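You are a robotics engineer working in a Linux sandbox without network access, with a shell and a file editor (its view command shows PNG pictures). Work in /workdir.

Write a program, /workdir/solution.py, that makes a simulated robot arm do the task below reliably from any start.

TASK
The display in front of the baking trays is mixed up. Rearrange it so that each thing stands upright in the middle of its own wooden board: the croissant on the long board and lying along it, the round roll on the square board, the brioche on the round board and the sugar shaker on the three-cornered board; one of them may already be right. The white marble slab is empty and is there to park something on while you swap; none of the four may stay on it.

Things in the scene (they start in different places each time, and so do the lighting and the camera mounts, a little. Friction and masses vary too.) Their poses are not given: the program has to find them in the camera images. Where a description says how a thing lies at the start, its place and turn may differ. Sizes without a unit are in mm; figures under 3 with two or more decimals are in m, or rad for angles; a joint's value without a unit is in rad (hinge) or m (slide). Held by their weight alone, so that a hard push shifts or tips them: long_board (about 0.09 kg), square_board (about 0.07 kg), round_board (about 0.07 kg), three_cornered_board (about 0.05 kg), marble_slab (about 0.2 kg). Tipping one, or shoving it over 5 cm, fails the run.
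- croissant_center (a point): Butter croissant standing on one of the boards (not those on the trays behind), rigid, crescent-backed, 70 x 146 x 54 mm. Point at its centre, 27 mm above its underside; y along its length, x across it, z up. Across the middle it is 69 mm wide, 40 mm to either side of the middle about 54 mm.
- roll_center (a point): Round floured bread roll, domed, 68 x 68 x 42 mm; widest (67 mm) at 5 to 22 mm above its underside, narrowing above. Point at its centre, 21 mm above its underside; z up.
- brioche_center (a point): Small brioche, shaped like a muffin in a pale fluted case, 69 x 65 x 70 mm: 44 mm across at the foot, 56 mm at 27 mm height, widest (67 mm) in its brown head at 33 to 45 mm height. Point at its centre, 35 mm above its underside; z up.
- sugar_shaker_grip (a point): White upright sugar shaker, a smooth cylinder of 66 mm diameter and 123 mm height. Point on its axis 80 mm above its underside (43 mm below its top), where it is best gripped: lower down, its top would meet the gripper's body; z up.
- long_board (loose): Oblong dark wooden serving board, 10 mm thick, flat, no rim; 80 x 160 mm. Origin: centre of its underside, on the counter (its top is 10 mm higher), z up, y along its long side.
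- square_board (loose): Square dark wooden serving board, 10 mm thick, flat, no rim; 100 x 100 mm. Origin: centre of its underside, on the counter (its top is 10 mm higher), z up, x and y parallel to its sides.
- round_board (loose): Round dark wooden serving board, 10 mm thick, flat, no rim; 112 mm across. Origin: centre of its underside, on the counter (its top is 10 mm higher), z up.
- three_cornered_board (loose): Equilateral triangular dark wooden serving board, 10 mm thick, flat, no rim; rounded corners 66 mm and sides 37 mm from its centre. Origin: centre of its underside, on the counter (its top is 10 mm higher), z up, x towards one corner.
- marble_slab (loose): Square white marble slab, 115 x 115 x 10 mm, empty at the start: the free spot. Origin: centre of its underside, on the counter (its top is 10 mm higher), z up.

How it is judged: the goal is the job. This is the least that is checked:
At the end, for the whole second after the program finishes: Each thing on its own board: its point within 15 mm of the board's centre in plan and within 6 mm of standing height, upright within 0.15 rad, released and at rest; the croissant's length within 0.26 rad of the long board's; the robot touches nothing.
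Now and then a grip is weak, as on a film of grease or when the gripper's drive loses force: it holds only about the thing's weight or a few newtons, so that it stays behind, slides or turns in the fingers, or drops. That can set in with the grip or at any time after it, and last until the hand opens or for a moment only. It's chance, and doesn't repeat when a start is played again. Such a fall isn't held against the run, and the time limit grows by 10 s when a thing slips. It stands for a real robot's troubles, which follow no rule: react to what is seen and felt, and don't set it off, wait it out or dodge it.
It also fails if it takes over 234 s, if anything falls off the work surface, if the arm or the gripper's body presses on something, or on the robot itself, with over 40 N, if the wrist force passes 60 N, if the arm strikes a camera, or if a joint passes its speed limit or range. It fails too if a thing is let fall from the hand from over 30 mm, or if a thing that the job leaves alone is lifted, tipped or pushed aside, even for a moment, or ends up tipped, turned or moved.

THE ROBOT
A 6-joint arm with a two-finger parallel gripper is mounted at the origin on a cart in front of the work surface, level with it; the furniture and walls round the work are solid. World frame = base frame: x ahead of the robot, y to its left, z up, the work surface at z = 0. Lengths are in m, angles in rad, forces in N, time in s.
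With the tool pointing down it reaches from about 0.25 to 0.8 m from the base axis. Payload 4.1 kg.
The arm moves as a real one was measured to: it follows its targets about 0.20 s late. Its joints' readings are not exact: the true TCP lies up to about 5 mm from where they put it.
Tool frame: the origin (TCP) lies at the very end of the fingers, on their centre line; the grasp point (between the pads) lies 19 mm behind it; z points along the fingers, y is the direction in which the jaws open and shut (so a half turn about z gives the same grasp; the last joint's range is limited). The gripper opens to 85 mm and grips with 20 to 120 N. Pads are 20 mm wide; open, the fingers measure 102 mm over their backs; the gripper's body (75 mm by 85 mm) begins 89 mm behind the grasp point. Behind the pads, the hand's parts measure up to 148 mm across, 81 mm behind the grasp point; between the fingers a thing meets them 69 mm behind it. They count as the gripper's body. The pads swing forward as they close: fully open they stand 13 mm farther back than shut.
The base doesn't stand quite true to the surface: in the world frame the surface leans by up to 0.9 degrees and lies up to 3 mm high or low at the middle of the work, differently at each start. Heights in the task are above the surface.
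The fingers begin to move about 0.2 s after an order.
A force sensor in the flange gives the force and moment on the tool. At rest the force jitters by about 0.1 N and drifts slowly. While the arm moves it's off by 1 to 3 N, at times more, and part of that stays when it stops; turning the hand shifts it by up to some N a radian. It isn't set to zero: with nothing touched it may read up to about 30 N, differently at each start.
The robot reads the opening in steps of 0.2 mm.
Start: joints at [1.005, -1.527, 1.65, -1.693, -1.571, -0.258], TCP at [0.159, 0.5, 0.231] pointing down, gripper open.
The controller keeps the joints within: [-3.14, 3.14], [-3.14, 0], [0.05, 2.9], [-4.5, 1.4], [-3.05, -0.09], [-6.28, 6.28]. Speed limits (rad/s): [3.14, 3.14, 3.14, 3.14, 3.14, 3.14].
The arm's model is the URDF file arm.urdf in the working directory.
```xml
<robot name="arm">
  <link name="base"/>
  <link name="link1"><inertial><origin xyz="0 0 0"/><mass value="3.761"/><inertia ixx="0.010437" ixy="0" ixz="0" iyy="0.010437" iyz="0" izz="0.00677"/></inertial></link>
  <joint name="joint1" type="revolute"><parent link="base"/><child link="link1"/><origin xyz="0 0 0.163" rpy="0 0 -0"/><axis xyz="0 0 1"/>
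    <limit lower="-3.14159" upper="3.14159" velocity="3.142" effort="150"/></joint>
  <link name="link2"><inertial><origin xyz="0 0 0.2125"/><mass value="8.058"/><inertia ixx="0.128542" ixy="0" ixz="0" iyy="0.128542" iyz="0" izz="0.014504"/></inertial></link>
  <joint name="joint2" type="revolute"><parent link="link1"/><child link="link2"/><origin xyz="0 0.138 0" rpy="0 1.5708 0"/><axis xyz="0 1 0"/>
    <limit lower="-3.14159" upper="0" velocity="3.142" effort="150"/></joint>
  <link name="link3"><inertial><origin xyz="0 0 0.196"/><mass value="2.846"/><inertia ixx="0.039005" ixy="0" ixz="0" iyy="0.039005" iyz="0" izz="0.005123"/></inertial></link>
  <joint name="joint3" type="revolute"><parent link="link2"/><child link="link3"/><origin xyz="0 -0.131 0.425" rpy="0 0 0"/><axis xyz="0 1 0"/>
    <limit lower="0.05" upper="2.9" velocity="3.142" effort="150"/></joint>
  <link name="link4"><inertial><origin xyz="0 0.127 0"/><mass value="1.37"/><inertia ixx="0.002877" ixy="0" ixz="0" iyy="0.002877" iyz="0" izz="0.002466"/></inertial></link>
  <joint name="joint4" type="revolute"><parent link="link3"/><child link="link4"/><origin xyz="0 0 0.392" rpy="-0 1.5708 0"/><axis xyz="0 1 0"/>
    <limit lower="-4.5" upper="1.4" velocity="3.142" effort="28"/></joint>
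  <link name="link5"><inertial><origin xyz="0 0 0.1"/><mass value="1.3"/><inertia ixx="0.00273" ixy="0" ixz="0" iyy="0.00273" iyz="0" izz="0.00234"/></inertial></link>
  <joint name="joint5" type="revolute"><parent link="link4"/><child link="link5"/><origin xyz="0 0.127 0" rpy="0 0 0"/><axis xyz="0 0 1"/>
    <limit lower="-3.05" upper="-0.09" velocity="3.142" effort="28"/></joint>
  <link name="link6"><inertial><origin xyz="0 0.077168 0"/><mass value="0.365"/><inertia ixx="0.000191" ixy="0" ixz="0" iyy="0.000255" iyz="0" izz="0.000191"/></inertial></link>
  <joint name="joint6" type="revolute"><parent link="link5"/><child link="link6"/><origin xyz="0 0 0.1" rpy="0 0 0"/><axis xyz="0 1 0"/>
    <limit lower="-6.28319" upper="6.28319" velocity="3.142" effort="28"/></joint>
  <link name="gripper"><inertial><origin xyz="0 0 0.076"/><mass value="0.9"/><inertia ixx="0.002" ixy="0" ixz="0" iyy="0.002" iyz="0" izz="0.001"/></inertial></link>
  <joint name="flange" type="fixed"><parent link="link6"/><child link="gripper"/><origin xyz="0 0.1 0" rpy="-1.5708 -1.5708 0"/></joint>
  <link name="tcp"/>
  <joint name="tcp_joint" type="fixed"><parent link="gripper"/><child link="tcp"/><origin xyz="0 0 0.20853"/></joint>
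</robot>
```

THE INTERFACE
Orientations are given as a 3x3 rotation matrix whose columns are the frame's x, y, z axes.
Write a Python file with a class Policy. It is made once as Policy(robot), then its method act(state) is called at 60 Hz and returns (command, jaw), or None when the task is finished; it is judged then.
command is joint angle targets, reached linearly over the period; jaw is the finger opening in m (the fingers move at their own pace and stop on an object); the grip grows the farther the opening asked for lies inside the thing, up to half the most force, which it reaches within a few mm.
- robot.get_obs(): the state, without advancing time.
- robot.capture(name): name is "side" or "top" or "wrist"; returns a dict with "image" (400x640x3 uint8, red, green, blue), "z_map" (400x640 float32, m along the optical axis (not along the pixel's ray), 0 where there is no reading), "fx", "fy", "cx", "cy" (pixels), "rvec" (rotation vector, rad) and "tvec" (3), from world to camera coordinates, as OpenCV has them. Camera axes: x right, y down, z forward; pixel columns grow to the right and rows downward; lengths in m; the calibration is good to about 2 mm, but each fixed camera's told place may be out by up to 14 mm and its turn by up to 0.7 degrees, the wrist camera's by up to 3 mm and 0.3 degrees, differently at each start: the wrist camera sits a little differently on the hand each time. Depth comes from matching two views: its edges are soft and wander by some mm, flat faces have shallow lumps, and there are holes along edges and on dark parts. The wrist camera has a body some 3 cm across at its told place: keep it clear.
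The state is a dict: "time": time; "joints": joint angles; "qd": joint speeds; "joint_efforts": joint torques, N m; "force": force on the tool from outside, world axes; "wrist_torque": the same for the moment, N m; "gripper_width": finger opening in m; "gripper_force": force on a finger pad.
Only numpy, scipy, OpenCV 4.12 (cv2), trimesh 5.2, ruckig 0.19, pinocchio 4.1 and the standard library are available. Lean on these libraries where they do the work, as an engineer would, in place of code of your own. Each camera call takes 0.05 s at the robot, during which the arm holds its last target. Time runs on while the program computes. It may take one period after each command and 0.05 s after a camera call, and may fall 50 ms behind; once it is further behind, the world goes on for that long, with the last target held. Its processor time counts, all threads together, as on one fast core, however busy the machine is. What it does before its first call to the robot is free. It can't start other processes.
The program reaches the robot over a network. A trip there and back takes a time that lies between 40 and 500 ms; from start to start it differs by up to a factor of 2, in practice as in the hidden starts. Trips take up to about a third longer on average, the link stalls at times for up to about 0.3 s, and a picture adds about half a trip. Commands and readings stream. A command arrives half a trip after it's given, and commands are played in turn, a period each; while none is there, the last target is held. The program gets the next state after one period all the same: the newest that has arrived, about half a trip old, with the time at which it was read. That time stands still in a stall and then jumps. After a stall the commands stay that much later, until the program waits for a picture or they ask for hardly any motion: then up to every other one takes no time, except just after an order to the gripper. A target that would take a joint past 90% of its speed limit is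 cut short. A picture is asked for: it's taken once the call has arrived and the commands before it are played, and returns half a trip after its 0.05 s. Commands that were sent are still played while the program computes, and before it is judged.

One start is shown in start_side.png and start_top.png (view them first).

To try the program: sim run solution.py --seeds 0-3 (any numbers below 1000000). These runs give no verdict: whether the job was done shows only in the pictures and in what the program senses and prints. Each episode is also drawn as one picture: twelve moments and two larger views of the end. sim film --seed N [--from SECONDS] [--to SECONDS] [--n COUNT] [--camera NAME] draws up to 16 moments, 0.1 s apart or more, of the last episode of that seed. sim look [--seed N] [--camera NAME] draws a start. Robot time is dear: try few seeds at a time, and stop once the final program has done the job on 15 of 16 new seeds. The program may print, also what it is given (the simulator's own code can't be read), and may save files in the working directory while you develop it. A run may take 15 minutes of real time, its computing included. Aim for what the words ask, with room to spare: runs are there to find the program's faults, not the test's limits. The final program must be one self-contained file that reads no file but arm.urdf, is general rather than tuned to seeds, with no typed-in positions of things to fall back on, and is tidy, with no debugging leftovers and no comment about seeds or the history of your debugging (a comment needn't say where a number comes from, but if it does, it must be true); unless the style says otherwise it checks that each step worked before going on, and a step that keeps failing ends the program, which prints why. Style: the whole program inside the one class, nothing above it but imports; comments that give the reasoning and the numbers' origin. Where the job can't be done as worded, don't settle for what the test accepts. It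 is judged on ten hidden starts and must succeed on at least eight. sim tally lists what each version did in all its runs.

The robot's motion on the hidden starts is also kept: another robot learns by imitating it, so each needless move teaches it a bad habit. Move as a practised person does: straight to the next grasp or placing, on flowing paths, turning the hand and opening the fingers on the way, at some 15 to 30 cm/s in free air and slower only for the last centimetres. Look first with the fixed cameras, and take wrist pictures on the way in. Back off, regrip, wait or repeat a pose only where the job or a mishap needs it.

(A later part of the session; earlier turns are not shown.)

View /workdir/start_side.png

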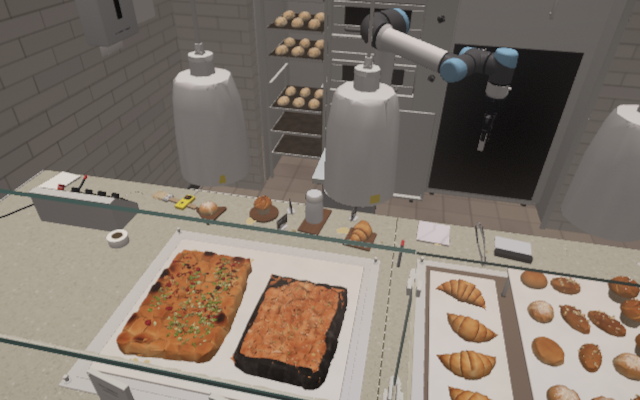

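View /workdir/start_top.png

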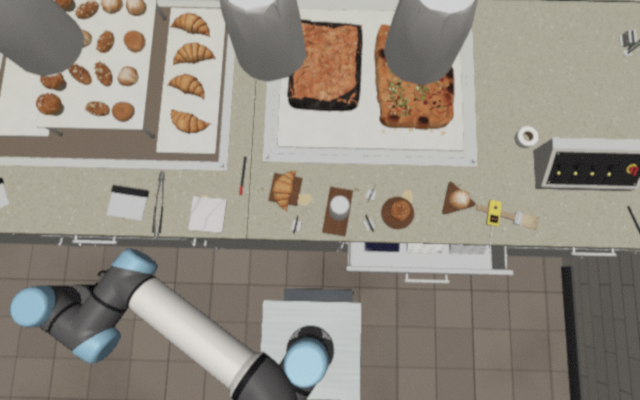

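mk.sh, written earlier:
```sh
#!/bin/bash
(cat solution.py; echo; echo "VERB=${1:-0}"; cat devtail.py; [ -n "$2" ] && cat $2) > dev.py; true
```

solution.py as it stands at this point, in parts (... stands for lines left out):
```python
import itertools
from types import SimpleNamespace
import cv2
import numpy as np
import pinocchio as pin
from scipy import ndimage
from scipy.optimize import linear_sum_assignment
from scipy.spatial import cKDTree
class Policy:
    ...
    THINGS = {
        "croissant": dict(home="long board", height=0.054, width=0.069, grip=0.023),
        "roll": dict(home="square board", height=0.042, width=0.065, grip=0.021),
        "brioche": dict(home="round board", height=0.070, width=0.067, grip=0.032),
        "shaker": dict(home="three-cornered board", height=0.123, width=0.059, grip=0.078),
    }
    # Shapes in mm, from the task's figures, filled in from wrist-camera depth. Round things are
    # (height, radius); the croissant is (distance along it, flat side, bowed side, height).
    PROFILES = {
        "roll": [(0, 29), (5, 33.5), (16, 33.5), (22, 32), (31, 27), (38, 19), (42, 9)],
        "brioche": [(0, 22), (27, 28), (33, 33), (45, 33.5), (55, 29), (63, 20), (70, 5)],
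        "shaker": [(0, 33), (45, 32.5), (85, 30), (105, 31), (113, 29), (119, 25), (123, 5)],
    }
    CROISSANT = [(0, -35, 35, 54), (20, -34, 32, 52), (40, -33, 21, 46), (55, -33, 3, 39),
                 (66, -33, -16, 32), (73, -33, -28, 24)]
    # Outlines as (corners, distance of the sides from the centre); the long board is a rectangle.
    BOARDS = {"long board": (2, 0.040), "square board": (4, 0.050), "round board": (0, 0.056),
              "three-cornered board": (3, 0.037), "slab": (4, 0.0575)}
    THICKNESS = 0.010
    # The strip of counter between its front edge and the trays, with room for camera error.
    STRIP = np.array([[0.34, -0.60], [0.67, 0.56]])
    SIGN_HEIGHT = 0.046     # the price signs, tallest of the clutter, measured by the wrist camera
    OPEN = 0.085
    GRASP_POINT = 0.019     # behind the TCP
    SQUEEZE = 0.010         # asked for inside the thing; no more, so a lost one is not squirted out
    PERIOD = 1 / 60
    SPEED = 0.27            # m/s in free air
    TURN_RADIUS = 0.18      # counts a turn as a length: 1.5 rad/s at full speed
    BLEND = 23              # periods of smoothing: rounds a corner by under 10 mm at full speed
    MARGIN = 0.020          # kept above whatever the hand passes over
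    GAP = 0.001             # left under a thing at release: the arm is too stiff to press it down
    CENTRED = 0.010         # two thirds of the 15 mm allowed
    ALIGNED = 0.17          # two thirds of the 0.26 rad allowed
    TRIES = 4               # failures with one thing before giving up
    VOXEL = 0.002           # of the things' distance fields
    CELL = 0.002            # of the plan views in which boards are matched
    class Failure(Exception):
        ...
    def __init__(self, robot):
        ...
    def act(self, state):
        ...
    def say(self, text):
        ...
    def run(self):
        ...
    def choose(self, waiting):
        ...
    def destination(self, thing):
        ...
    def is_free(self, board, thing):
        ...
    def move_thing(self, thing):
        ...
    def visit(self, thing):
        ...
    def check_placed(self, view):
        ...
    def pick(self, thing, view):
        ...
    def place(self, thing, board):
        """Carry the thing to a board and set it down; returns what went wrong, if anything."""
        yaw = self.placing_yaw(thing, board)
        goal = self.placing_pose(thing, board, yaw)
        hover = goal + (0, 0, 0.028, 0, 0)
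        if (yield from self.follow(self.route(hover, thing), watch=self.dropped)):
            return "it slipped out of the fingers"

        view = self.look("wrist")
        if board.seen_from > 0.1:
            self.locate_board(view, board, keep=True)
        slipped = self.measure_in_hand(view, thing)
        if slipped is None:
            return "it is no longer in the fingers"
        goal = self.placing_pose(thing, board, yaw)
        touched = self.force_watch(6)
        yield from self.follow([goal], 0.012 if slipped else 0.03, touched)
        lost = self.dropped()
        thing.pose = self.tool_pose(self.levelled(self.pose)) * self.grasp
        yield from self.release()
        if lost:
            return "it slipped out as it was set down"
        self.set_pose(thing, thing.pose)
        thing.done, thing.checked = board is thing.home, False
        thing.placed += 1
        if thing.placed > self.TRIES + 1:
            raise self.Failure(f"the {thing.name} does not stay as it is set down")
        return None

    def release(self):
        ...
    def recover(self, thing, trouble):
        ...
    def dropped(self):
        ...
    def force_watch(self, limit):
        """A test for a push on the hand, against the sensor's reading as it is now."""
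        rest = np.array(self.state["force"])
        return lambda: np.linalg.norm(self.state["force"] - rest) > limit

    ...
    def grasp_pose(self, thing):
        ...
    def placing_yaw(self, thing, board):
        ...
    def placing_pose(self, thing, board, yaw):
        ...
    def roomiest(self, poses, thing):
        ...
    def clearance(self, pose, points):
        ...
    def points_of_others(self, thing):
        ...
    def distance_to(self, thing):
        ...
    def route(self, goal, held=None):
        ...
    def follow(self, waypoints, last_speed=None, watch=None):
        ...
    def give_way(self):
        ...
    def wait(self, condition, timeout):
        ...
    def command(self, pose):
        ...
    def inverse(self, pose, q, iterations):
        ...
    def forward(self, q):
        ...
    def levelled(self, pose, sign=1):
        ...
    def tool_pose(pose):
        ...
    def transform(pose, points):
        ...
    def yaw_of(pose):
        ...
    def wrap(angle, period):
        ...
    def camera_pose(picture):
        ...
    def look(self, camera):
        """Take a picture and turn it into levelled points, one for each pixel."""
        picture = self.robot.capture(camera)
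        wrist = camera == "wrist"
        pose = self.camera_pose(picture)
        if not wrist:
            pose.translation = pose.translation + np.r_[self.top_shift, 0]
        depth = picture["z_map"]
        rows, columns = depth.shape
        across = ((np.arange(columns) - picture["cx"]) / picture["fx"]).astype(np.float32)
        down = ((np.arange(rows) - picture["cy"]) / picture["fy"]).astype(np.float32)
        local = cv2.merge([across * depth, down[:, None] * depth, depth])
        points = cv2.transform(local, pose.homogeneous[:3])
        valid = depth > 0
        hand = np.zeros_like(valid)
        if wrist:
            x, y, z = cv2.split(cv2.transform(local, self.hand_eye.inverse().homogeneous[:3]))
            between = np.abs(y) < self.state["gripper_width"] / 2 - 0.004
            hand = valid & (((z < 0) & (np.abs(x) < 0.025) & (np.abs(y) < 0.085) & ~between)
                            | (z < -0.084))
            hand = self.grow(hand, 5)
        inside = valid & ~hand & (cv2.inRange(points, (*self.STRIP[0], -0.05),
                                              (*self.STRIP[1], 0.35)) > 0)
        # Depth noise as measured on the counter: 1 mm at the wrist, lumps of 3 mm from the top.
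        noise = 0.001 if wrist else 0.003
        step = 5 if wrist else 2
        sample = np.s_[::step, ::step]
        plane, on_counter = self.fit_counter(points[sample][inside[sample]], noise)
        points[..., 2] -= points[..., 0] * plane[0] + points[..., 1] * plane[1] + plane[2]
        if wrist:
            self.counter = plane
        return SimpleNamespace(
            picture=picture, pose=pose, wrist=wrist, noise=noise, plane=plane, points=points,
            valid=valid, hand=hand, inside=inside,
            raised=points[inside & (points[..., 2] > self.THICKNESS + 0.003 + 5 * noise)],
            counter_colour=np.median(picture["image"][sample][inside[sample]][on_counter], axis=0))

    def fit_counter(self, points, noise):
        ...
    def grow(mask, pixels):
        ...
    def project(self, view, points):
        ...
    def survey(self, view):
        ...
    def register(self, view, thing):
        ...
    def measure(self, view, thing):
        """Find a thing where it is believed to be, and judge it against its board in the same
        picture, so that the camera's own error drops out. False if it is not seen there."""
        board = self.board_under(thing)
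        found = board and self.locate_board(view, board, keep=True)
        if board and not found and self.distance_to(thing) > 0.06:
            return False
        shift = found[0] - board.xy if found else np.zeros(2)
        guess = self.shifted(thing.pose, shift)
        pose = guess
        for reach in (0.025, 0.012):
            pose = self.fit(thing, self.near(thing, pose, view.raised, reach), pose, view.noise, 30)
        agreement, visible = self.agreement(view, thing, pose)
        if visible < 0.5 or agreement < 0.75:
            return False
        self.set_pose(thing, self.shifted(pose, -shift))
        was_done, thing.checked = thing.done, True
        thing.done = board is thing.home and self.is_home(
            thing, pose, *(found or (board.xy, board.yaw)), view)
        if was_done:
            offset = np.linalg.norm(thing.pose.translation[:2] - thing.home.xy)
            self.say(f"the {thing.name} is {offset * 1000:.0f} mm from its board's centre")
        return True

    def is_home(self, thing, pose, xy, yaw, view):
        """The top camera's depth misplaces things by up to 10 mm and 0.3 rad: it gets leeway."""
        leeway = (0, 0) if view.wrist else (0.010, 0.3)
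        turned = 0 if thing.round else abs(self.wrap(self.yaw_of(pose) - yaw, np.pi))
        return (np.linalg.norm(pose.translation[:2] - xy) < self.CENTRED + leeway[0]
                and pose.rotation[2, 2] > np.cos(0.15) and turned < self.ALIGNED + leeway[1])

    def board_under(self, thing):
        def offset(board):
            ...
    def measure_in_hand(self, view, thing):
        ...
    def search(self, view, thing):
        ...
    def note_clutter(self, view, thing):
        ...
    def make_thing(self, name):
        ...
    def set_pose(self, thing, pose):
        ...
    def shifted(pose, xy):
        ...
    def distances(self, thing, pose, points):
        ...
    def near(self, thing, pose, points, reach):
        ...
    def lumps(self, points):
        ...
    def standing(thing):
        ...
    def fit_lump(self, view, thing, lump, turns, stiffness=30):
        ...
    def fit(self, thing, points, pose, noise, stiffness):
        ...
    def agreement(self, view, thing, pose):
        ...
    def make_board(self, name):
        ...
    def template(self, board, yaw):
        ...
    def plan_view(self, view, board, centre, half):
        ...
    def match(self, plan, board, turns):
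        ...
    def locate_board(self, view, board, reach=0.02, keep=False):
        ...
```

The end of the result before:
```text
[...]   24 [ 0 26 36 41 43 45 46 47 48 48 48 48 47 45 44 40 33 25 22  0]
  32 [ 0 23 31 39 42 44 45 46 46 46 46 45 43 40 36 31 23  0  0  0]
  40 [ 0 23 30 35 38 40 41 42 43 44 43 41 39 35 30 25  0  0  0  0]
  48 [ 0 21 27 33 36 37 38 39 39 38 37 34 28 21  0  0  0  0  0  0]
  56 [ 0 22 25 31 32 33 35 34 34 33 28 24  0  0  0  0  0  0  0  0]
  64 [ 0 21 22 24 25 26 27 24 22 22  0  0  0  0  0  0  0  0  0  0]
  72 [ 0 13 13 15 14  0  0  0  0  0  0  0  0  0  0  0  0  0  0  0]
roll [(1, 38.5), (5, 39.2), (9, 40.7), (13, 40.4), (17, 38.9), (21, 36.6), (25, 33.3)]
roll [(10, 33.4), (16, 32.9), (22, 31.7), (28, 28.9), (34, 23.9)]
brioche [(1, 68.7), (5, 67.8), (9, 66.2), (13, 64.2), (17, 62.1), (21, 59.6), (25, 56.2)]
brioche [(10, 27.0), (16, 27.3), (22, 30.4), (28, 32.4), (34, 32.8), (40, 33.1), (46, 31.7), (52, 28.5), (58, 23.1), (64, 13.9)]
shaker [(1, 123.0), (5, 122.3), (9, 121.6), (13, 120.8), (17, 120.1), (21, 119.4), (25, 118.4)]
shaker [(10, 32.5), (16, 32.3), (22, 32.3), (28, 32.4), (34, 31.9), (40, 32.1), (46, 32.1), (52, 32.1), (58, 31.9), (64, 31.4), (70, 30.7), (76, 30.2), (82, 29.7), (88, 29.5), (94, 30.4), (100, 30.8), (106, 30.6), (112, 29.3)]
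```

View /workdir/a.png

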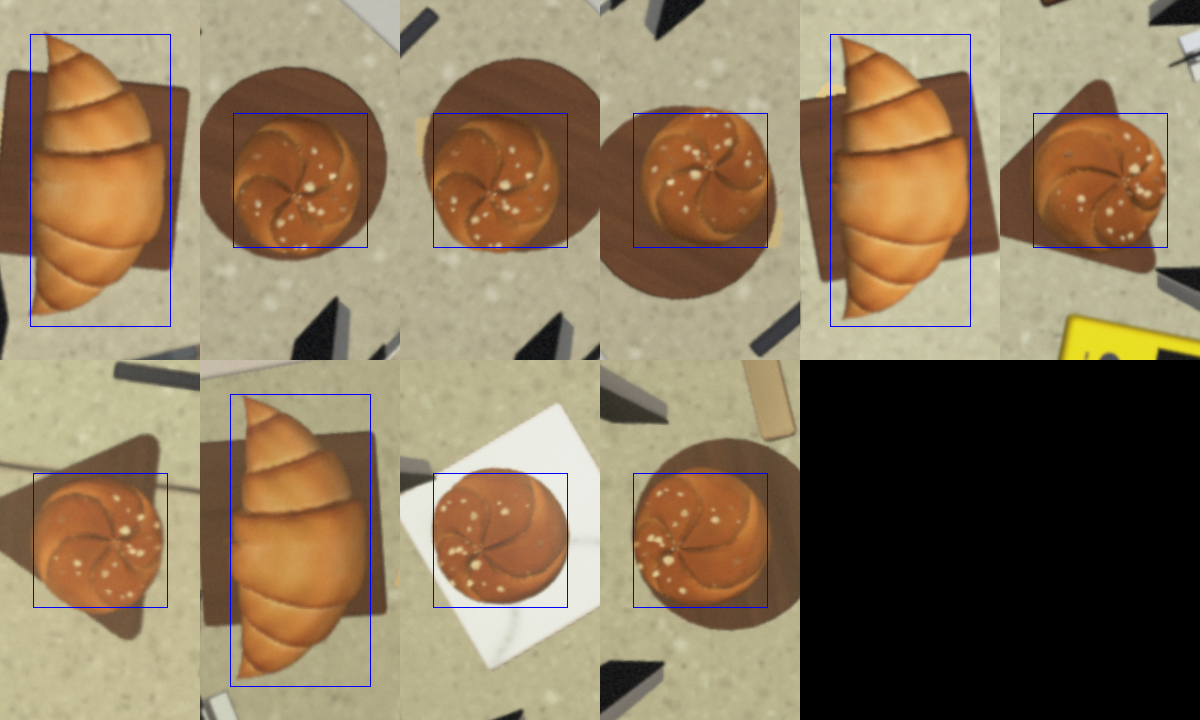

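```bash
cd /workdir; python3 - <<'E'
s=open('solution.py').read()
def rep(a,b):
    global s
    assert a in s,a
    s=s.replace(a,b)
rep('''(45, 33.5), (55, 29), (63, 20), (70, 5)]''','''(43, 33.5), (52, 28.5), (58, 23), (64, 14), (70, 2)]''')
rep('''[(0, 33), (45, 32.5), (85, 30), (105, 31), (113, 29), (119, 25), (123, 5)]''','''[(0, 33), (58, 32), (86, 29.5), (102, 31), (112, 29.5), (118, 25), (123, 3)]''')
rep('''[(0, -35, 35, 54), (20, -34, 32, 52), (40, -33, 21, 46), (55, -33, 3, 39),
                 (66, -33, -16, 32), (73, -33, -28, 24)]''','''[(0, -35, 35, 53), (16, -33, 33, 52), (24, -32, 29, 48), (40, -31, 21, 43),
                 (56, -31, 5, 34), (64, -31, -7, 26), (73, -31, -27, 18)]''')
rep("** 2.3","** 2.5")
rep('''        picture = self.robot.capture(camera)
''','''        picture = self.robot.capture(camera)
        self.state = self.robot.get_obs()
''')
rep("(0, 0, 0.028, 0, 0)","(0, 0, 0.022, 0, 0)")
rep('''        touched = self.force_watch(6)
''','''        touched = self.force_watch(6)
        self.jaw = self.state["gripper_width"] - 0.002
''')
rep('''        return lambda: np.linalg.norm(self.state["force"] - rest) > limit''','''        return lambda: self.state["force"][2] - rest[2] > limit''')
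rep('''        lost = self.dropped()
''','''        lost = self.state["gripper_width"] < self.jaw + 0.0005
''')
rep("if visible < 0.5 or agreement < 0.75:","if visible < 0.5 or agreement < (0.75 if view.wrist else 0.55):")
rep("self.CENTRED + leeway[0]","(self.CENTRED if thing.placed else 0.0135) + leeway[0]")
open('solution.py','w').write(s)
s=open('devtail.py').read()
s+='''    def release(s):
        s.say('   release w=%.4f jaw=%.4f f=%.1f z=%.4f'%(s.state['gripper_width'],s.jaw,s.state['gripper_force'],s.levelled(s.pose)[2])) if VERB else 0
        yield from super().release()
'''
open('devtail.py','w').write(s)
E
python3 t2.py | head -19 | sort | uniq; ./mk.sh 1; sim run dev.py --seeds 3-8 > out.txt; grep -v -e 'stands on' -e measure out.txt
```

```text
seed 3: ran (2.18 s)
  peaks (forces smoothed over 0.04 s; joint_speed as a share of its limit): {'wrist_N': 0.03, 'joint_speed': 0.0}
  printed:
    Traceback (most recent call last):
      File "/workdir/dev.py", line 847, in act
        try: c=super().act(st)
               ~~~~~~~~~~~^^^^
      File "/workdir/dev.py", line 86, in act
        return next(self.script, None)
      File "/workdir/dev.py", line 102, in run
        self.survey(self.look("top"))
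                    ~~~~~~~~~^^^^^^^
      File "/workdir/dev.py", line 440, in look
        self.state = self.robot.get_obs()
                     ^^^^^^^^^^^^^^^^^^
    AttributeError: 'R' object has no attribute 'get_obs'
    
    tag 221830267
seed 4: ran (2.28 s)
  peaks (forces smoothed over 0.04 s; joint_speed as a share of its limit): {'wrist_N': 0.03, 'joint_speed': 0.0}
  printed:
    Traceback (most recent call last):
      File "/workdir/dev.py", line 847, in act
        try: c=super().act(st)
               ~~~~~~~~~~~^^^^
      File "/workdir/dev.py", line 86, in act
        return next(self.script, None)
      File "/workdir/dev.py", line 102, in run
        self.survey(self.look("top"))
                    ~~~~~~~~~^^^^^^^
      File "/workdir/dev.py", line 440, in look
        self.state = self.robot.get_obs()
                     ^^^^^^^^^^^^^^^^^^
    AttributeError: 'R' object has no attribute 'get_obs'
    
    tag 221830188
seed 5: ran (2.18 s)
  peaks (forces smoothed over 0.04 s; joint_speed as a share of its limit): {'wrist_N': 0.02, 'joint_speed': 0.0}
  printed:
    Traceback (most recent call last):
      File "/workdir/dev.py", line 847, in act
        try: c=super().act(st)
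               ~~~~~~~~~~~^^^^
      File "/workdir/dev.py", line 86, in act
        return next(self.script, None)
      File "/workdir/dev.py", line 102, in run
        self.survey(self.look("top"))
                    ~~~~~~~~~^^^^^^^
      File "/workdir/dev.py", line 440, in look
        self.state = self.robot.get_obs()
                     ^^^^^^^^^^^^^^^^^^
    AttributeError: 'R' object has no attribute 'get_obs'
    
    tag 221830423
seed 6: ran (2.27 s)
  peaks (forces smoothed over 0.04 s; joint_speed as a share of its limit): {'wrist_N': 0.03, 'joint_speed': 0.0}
  printed:
    Traceback (most recent call last):
      File "/workdir/dev.py", line 847, in act
        try: c=super().act(st)
               ~~~~~~~~~~~^^^^
      File "/workdir/dev.py", line 86, in act
        return next(self.script, None)
      File "/workdir/dev.py", line 102, in run
        self.survey(self.look("top"))
                    ~~~~~~~~~^^^^^^^
      File "/workdir/dev.py", line 440, in look
        self.state = self.robot.get_obs()
                     ^^^^^^^^^^^^^^^^^^
    AttributeError: 'R' object has no attribute 'get_obs'
    
    tag 221830010
seed 7: ran (2.33 s)
  peaks (forces smoothed over 0.04 s; joint_speed as a share of its limit): {'wrist_N': 0.02, 'joint_speed': 0.0}
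  printed:
    Traceback (most recent call last):
      File "/workdir/dev.py", line 847, in act
        try: c=super().act(st)
               ~~~~~~~~~~~^^^^
      File "/workdir/dev.py", line 86, in act
        return next(self.script, None)
      File "/workdir/dev.py", line 102, in run
        self.survey(self.look("top"))
                    ~~~~~~~~~^^^^^^^
      File "/workdir/dev.py", line 440, in look
        self.state = self.robot.get_obs()
                     ^^^^^^^^^^^^^^^^^^
    AttributeError: 'R' object has no attribute 'get_obs'
    
    tag 221835246
seed 8: ran (2.43 s)
  peaks (forces smoothed over 0.04 s; joint_speed as a share of its limit): {'wrist_N': 0.02, 'joint_speed': 0.0}
  printed:
    Traceback (most recent call last):
      File "/workdir/dev.py", line 847, in act
        try: c=super().act(st)
               ~~~~~~~~~~~^^^^
      File "/workdir/dev.py", line 86, in act
        return next(self.script, None)
      File "/workdir/dev.py", line 102, in run
        self.survey(self.look("top"))
                    ~~~~~~~~~^^^^^^^
      File "/workdir/dev.py", line 440, in look
        self.state = self.robot.get_obs()
                     ^^^^^^^^^^^^^^^^^^
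    AttributeError: 'R' object has no attribute 'get_obs'
    
    tag 221835673
6 run
Traceback (most recent call last):
  File "/workdir/t2.py", line 12, in <module>
    r.p=p;P.state=p['state'];v=P.look('wrist')
                               ~~~~~~^^^^^^^^^
  File "/workdir/solution.py", line 440, in look
    self.state = self.robot.get_obs()
                 ^^^^^^^^^^^^^^^^^^
AttributeError: 'Rb' object has no attribute 'get_obs'
```

```bash
cd /workdir; sed -i "s/^        class R:/        class R:\n            def get_obs(_): return robot.get_obs()/" devtail.py; sed -i "s/^class Rb:/class Rb:\n    def get_obs(s): return P.state/" t1.py t2.py
python3 t2.py | head -19 | sort | uniq; ./mk.sh 1; sim run dev.py --seeds 3-6 > out.txt; grep -v -e 'stands on' -e measure out.txt
```

```text
brioche 0.85 0.0099
brioche 0.86 0.0101
brioche 0.87 0.0099
brioche 0.89 0.0101
brioche 0.9 0.0101
brioche 0.91 0.0102
brioche 0.93 0.0102
croissant 0.77 0.0097
croissant 0.78 0.0096
roll 0.85 0.0105
roll 0.86 0.0105
roll 0.87 0.0101
roll 0.87 0.0106
shaker 0.95 0.0103
shaker 0.95 0.0104
shaker 0.96 0.0108
shaker 0.97 0.0104
shaker 0.97 0.0106
seed 3: ran (52.78 s, 0.41 s of it while the program computed)
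  peaks (forces smoothed over 0.04 s; joint_speed as a share of its limit): {'wrist_N': 18.5, 'joint_speed': 0.35}
  printed:
      4.1 s  shaker to the slab
      7.6 s     inhand False [1. 1.] d=[0.1 1.3 4.7] rot=[ 0. -0. -0.] w=0.0598 f=73
      8.4 s     release w=0.0598 jaw=0.0578 f=73.0 z=0.0748
     10.9 s  croissant to the long board
     13.5 s  croissant: it slipped out of the fingers
     13.5 s     release w=0.0590 jaw=0.0590 f=0.0 z=0.1456
     16.2 s  croissant to the long board
     20.5 s     inhand False [0.89 0.99] d=[-0.6 -2.9  1.1] rot=[-0.  0. -0.] w=0.0642 f=66
     21.4 s     release w=0.0642 jaw=0.0622 f=65.8 z=0.0161
     24.9 s  the croissant is 5 mm from its board's centre
     24.9 s  roll to the square board
     30.7 s     inhand False [0.97 0.97] d=[1.  4.4 2.4] rot=[-0.  0. -0.] w=0.0622 f=65
     31.7 s     release w=0.0622 jaw=0.0602 f=65.2 z=0.0154
     36.0 s  the roll is 2 mm from its board's centre
     36.0 s  brioche to the round board
     39.4 s     inhand False [1. 1.] d=[-0.1  2.1  0.9] rot=[ 0.  0. -0.] w=0.0612 f=65
     40.3 s     release w=0.0612 jaw=0.0592 f=64.9 z=0.0249
     44.5 s  the brioche is 3 mm from its board's centre
     44.5 s  shaker to the three-cornered board
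     48.7 s     inhand False [1. 1.] d=[0.3 1.3 0.9] rot=[ 0. -0. -0.] w=0.0603 f=65
     49.6 s     release w=0.0603 jaw=0.0583 f=65.1 z=0.0709
     51.3 s  the shaker is 2 mm from its board's centre
     51.3 s  all four stand on their own boards
    tag 221847616
seed 4: ran (48.42 s, 0.4 s of it while the program computed)
  peaks (forces smoothed over 0.04 s; joint_speed as a share of its limit): {'wrist_N': 40.52, 'joint_speed': 0.23}
  printed:
      4.6 s  roll to the slab
      9.0 s     inhand False [0.97 1.  ] d=[ 0.5 -0.1  1.2] rot=[-0.  0. -0.] w=0.0598 f=64
      9.9 s     release w=0.0588 jaw=0.0578 f=56.8 z=0.0142
     14.8 s  brioche to the round board
     19.3 s     inhand False [0.96 0.97] d=[0.3 2.8 1.3] rot=[-0. -0.  0.] w=0.0635 f=65
     20.1 s     release w=0.0635 jaw=0.0615 f=65.5 z=0.0253
     22.7 s  the brioche is 1 mm from its board's centre
     22.7 s  shaker to the three-cornered board
     26.1 s     inhand False [1. 1.] d=[0.1 1.2 3.3] rot=[-0. -0. -0.] w=0.0598 f=69
     27.0 s     release w=0.0598 jaw=0.0578 f=68.6 z=0.0734
     31.3 s  the shaker is 1 mm from its board's centre
     31.3 s  croissant to the long board
     35.5 s     inhand False [0.91 0.97] d=[ 0.2 -3.6  0.6] rot=[-0.    0.   -0.04] w=0.0644 f=66
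     36.5 s     release w=0.0644 jaw=0.0624 f=65.8 z=0.0156
     40.8 s  the croissant is 7 mm from its board's centre
     40.8 s  roll to the square board
     44.2 s     inhand False [0.97 1.  ] d=[0.6 0.2 1.5] rot=[-0.  0. -0.] w=0.0595 f=64
     45.1 s     release w=0.0595 jaw=0.0575 f=64.3 z=0.0146
     46.9 s  the roll is 1 mm from its board's centre
     46.9 s  all four stand on their own boards
    tag 221847548
seed 5: ran (38.54 s, 0.38 s of it while the program computed)
  peaks (forces smoothed over 0.04 s; joint_speed as a share of its limit): {'wrist_N': 23.0, 'joint_speed': 0.26}
  printed:
      5.2 s  the brioche is 6 mm from its board's centre
      5.2 s  roll to the slab
      8.9 s     inhand False [0.97 1.  ] d=[0.2 1.6 0.8] rot=[-0. -0.  0.] w=0.0605 f=65
      9.8 s     release w=0.0605 jaw=0.0585 f=64.7 z=0.0138
     13.4 s  shaker to the three-cornered board
     16.9 s     inhand False [1. 1.] d=[0.2 1.6 0.5] rot=[ 0. -0. -0.] w=0.0603 f=65
     17.9 s     release w=0.0603 jaw=0.0583 f=65.1 z=0.0705
     21.4 s  the shaker is 2 mm from its board's centre
     21.4 s  croissant to the long board
     26.5 s     inhand False [0.95 0.96] d=[-0.2  0.7  1.1] rot=[ 0.  0. -0.] w=0.0644 f=66
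     27.4 s     release w=0.0644 jaw=0.0624 f=65.9 z=0.0162
     31.0 s  the croissant is 5 mm from its board's centre
     31.0 s  roll to the square board
     34.5 s     inhand False [0.97 1.  ] d=[-0.4  1.3  1.4] rot=[-0. -0.  0.] w=0.0603 f=65
     35.4 s     release w=0.0603 jaw=0.0583 f=64.6 z=0.0144
     37.0 s  the roll is 1 mm from its board's centre
     37.0 s  all four stand on their own boards
    tag 221847531
seed 6: ran (48.97 s, 0.39 s of it while the program computed)
  peaks (forces smoothed over 0.04 s; joint_speed as a share of its limit): {'wrist_N': 22.12, 'joint_speed': 0.29}
  printed:
      4.8 s  roll to the slab
     10.0 s     inhand False [0.95 0.98] d=[-0.3  3.6  1.2] rot=[-0.  0. -0.] w=0.0576 f=64
     11.0 s     release w=0.0576 jaw=0.0556 f=63.9 z=0.0142
     14.5 s  brioche to the round board
     18.2 s     inhand False [0.99 0.99] d=[0.1 3.9 1.6] rot=[-0.  0.  0.] w=0.0603 f=65
     19.1 s     release w=0.0603 jaw=0.0583 f=64.6 z=0.0256
     21.7 s  the brioche is 3 mm from its board's centre
     21.7 s  shaker to the three-cornered board
     26.2 s     inhand False [1. 1.] d=[-0.2  1.7  0.7] rot=[ 0. -0. -0.] w=0.0603 f=65
     27.2 s     release w=0.0603 jaw=0.0583 f=65.1 z=0.0707
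     29.6 s  the shaker is 5 mm from its board's centre
     29.6 s  croissant to the long board
     35.0 s     inhand False [0.88 0.99] d=[-0.8 -0.7  1.4] rot=[-0.  0. -0.] w=0.0642 f=66
     35.8 s     release w=0.0642 jaw=0.0622 f=65.8 z=0.0164
     41.1 s  the croissant is 4 mm from its board's centre
     41.1 s  roll to the square board
     44.8 s     inhand False [0.98 0.99] d=[1.5 3.4 1.6] rot=[-0. -0.  0.] w=0.0576 f=64
     45.7 s     release w=0.0576 jaw=0.0556 f=63.8 z=0.0146
     47.5 s  the roll is 0 mm from its board's centre
     47.5 s  all four stand on their own boards
    tag 221847630
seed 3 drawn, picture: /workdir/pics/film_40_3.png
seed 4 drawn, picture: /workdir/pics/film_40_4.png
seed 5 drawn, picture: /workdir/pics/film_40_5.png
seed 6 drawn, picture: /workdir/pics/film_40_6.png
4 run
```

```bash
cd /workdir; python3 plot.py 221847616 3 22; cp a.png b.png; python3 plot.py 221847548 0 30; sim film --seed 3 --from 12 --to 17 --n 12 --camera wrist; grep -A22 'seed 4: ran' out.txt
```

View /workdir/b.png

View /workdir/a.png

```text
max cpu [0.0, 0.0, 0.0, 0.0, 0.0, 0.0, 0.0, 0.0, 0.001, 0.012, 0.015, 0.018, 0.021, 0.028, 0.031]
max cpu [0.0, 0.0, 0.001, 0.001, 0.001, 0.001, 0.001, 0.001, 0.011, 0.012, 0.016, 0.017, 0.027, 0.044, 0.277]
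picture: /workdir/pics/part_1_3.png
seed 4: ran (48.42 s, 0.4 s of it while the program computed)
  peaks (forces smoothed over 0.04 s; joint_speed as a share of its limit): {'wrist_N': 40.52, 'joint_speed': 0.23}
  printed:
      0.8 s  the croissant stands on the square board
      0.8 s  the roll stands on the round board
      0.8 s  the brioche stands on the three-cornered board
      0.8 s  the shaker stands on the long board
      4.6 s     measure roll W True [0.97 1.  ] d=0.02 z=0.0101 moved [ 6.9 -4.3  1.3] off [ 4.7 -2. ]
      4.6 s  roll to the slab
      9.0 s     inhand False [0.97 1.  ] d=[ 0.5 -0.1  1.2] rot=[-0.  0. -0.] w=0.0598 f=64
      9.9 s     release w=0.0588 jaw=0.0578 f=56.8 z=0.0142
     14.3 s     measure brioche W True [0.93 0.99] d=0.00 z=0.0100 moved [-0.2  2.5 -0.1] off [3.7 3.5]
     14.3 s     measure roll W False None d=0.76 z=0.0110 moved [0. 0. 0.] off [-0. -0.]
     14.8 s     measure roll T True [0.92 1.  ] d=0.76 z=0.0051 moved [-1.7  1.2 -5.9] off [-1.7  1.2]
     14.8 s  brioche to the round board
     19.3 s     inhand False [0.96 0.97] d=[0.3 2.8 1.3] rot=[-0. -0.  0.] w=0.0635 f=65
     20.1 s     release w=0.0635 jaw=0.0615 f=65.5 z=0.0253
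     22.7 s     measure shaker W True [1. 1.] d=0.00 z=0.0102 moved [-2.3 -4.2  0. ] off [3.5 4. ]
     22.7 s  the brioche is 1 mm from its board's centre
     22.7 s     measure brioche W True [0.94 0.98] d=0.22 z=0.0101 moved [-0.6  1.1 -0.9] off [-0.6  1.1]
     22.7 s  shaker to the three-cornered board
     26.1 s     inhand False [1. 1.] d=[0.1 1.2 3.3] rot=[-0. -0. -0.] w=0.0598 f=69
     27.0 s     release w=0.0598 jaw=0.0578 f=68.6 z=0.0734
```

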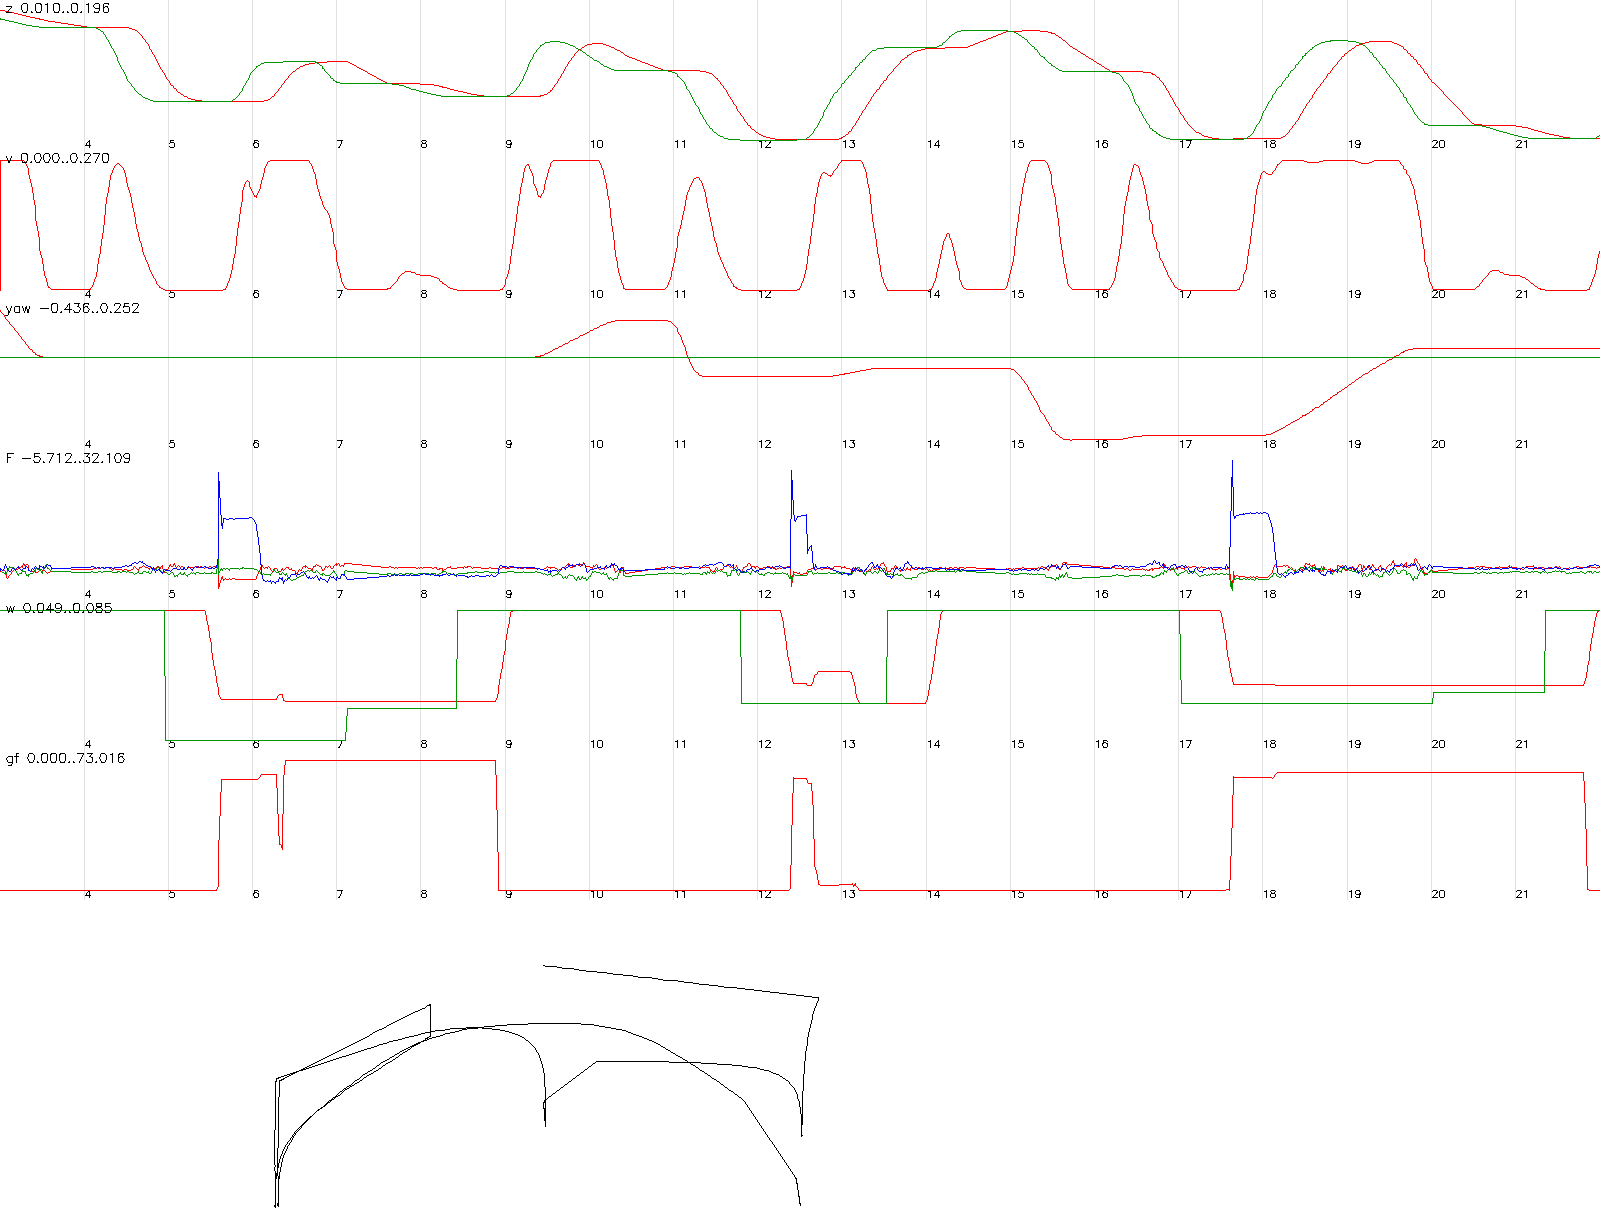

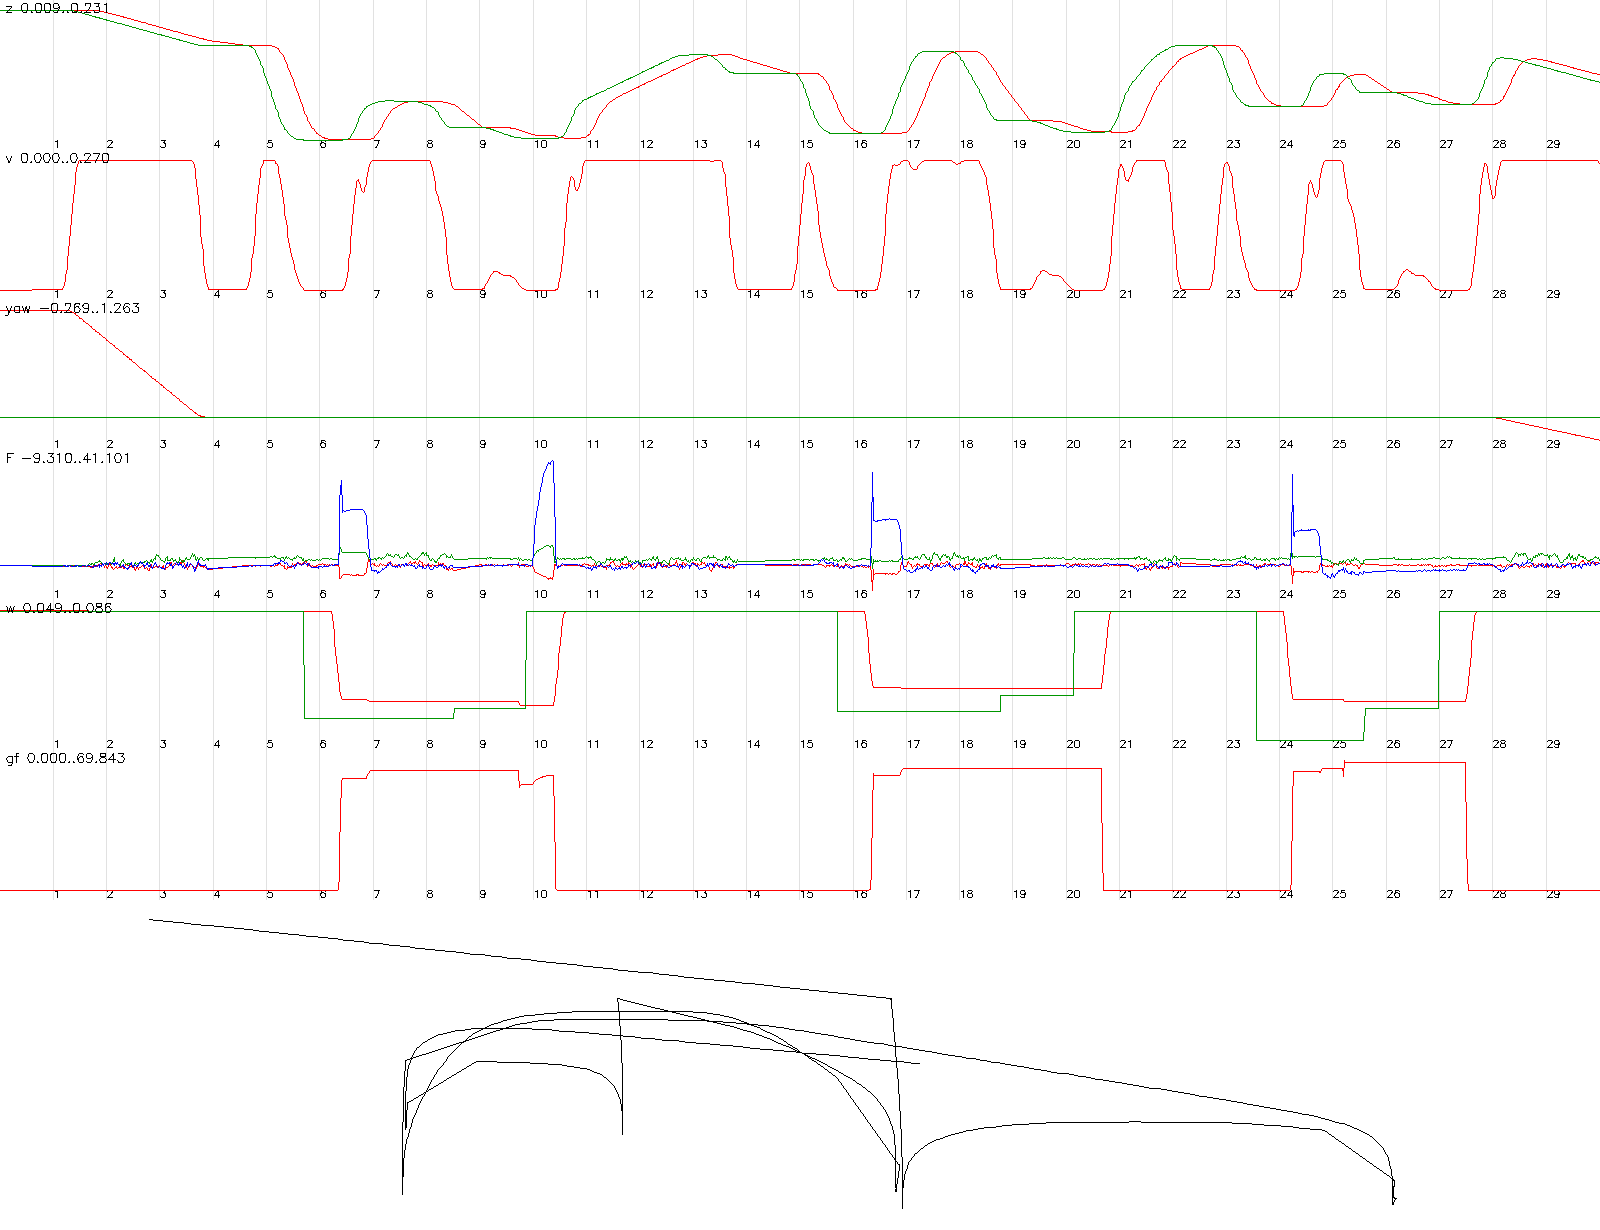

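```bash
cd /workdir; cat > exp1.py <<'E'
    def place(s,thing,board):
        yaw=s.placing_yaw(thing,board);goal=s.placing_pose(thing,board,yaw)
        if (yield from s.follow(s.route(goal+(0,0,.022,0,0),thing),watch=s.dropped)): return 'slip'
        s.measure_in_hand(s.look('wrist'),thing);goal=s.placing_pose(thing,board,yaw)
        yield from s.follow([goal+(0,0,.003,0,0)],.05)
        w=s.state['gripper_width'];out=[]
        for d in np.arange(-2,5,.5):
            s.jaw=w+d/1e3; yield from s.wait(lambda:False,.7)
            out.append((float(d),round(1e3*(s.state['gripper_width']-w),1),round(s.state['gripper_force'])))
            if s.state['gripper_force']<24: break
        print(thing.name,w,out);f0=s.state['force'][2];out=[]
        for k in range(1,7):
            yield from s.follow([goal+(0,0,.003-.0021*k,0,0)],.03);yield from s.wait(lambda:False,.55)
            out.append((round(s.state['force'][2]-f0),round(s.state['gripper_force'])))
            if out[-1][0]>35: break
        print('  press',out)
        yield from s.release()
        p=thing.pose.copy();p=s.tool_pose(goal)*s.grasp;s.set_pose(thing,p);thing.done,thing.checked=board is thing.home,False;thing.placed+=1
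E
./mk.sh 0 exp1.py; sim run dev.py --seeds 7 | grep -v stands
```

```text
seed 7: ran (92.2 s, 0.47 s of it while the program computed)
  peaks (forces smoothed over 0.04 s; joint_speed as a share of its limit): {'wrist_N': 56.86, 'joint_speed': 0.4}
  printed:
      3.3 s  shaker to the slab
      7.1 s     inhand False [1. 1.] d=[0.6 0.5 0.2] rot=[-0. -0. -0.] w=0.0603 f=65
    shaker 0.06027 [(-2.0, 0.0, 65), (-1.5, 0.0, 65), (-1.0, 0.0, 65), (-0.5, 0.0, 65), (0.0, 0.2, 60), (0.5, 0.5, 50), (1.0, 1.0, 33), (1.5, 1.5, 20)]
      press [(0, 20), (13, 21), (41, 24)]
     18.8 s  croissant to the long board
     23.4 s     inhand False [0.9  0.99] d=[-0.2 -1.9  0.5] rot=[-0.    0.   -0.01] w=0.0642 f=66
    croissant 0.06419 [(-2.0, 0.0, 66), (-1.5, 0.0, 66), (-1.0, 0.0, 66), (-0.5, 0.0, 66), (0.0, 0.2, 64), (0.5, 0.7, 56), (1.0, 1.2, 48), (1.5, 1.7, 41), (2.0, 2.2, 33), (2.5, 2.7, 26), (3.0, 2.9, 19)]
      press [(0, 19), (0, 19), (15, 20), (36, 21)]
     40.5 s  the croissant is 1 mm from its board's centre
     40.5 s  roll to the square board
     44.3 s     inhand False [0.96 0.99] d=[-0.2 -1.7  1.6] rot=[-0. -0. -0.] w=0.0617 f=65
    roll 0.061739999999999996 [(-2.0, 0.0, 65), (-1.5, 2.5, 7)]
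      press [(1, 7), (1, 7), (1, 7), (25, 54), (54, 57)]
     54.9 s  the roll is 2 mm from its board's centre
     54.9 s  brioche to the round board
     58.3 s     inhand False [0.98 0.99] d=[-0.3  2.7  0.5] rot=[ 0.  0. -0.] w=0.0608 f=65
    brioche 0.060759999999999995 [(-2.0, 0.0, 65), (-1.5, 0.0, 65), (-1.0, 0.0, 65), (-0.5, 0.0, 65), (0.0, 0.2, 61), (0.5, 0.7, 51), (1.0, 1.2, 42), (1.5, 1.7, 33), (2.0, 2.0, 25), (2.5, 2.5, 17)]
      press [(0, 17), (0, 17), (22, 18), (41, 20)]
     73.7 s  the brioche is 3 mm from its board's centre
     73.7 s  shaker to the three-cornered board
     78.5 s     inhand False [1. 1.] d=[0.4 0.2 0.6] rot=[ 0. -0. -0.] w=0.0603 f=65
    shaker 0.06027 [(-2.0, 0.0, 65), (-1.5, 0.0, 65), (-1.0, 0.0, 65), (-0.5, 0.0, 65), (0.0, 0.2, 59), (0.5, 0.7, 45), (1.0, 1.2, 32), (1.5, 1.5, 20)]
      press [(0, 20), (9, 21), (28, 23), (46, 25)]
     90.6 s  the shaker is 1 mm from its board's centre
     90.6 s  all four stand on their own boards
    tag 222040981
seed 7 drawn, picture: /workdir/pics/film_41_7.png
1 run
```

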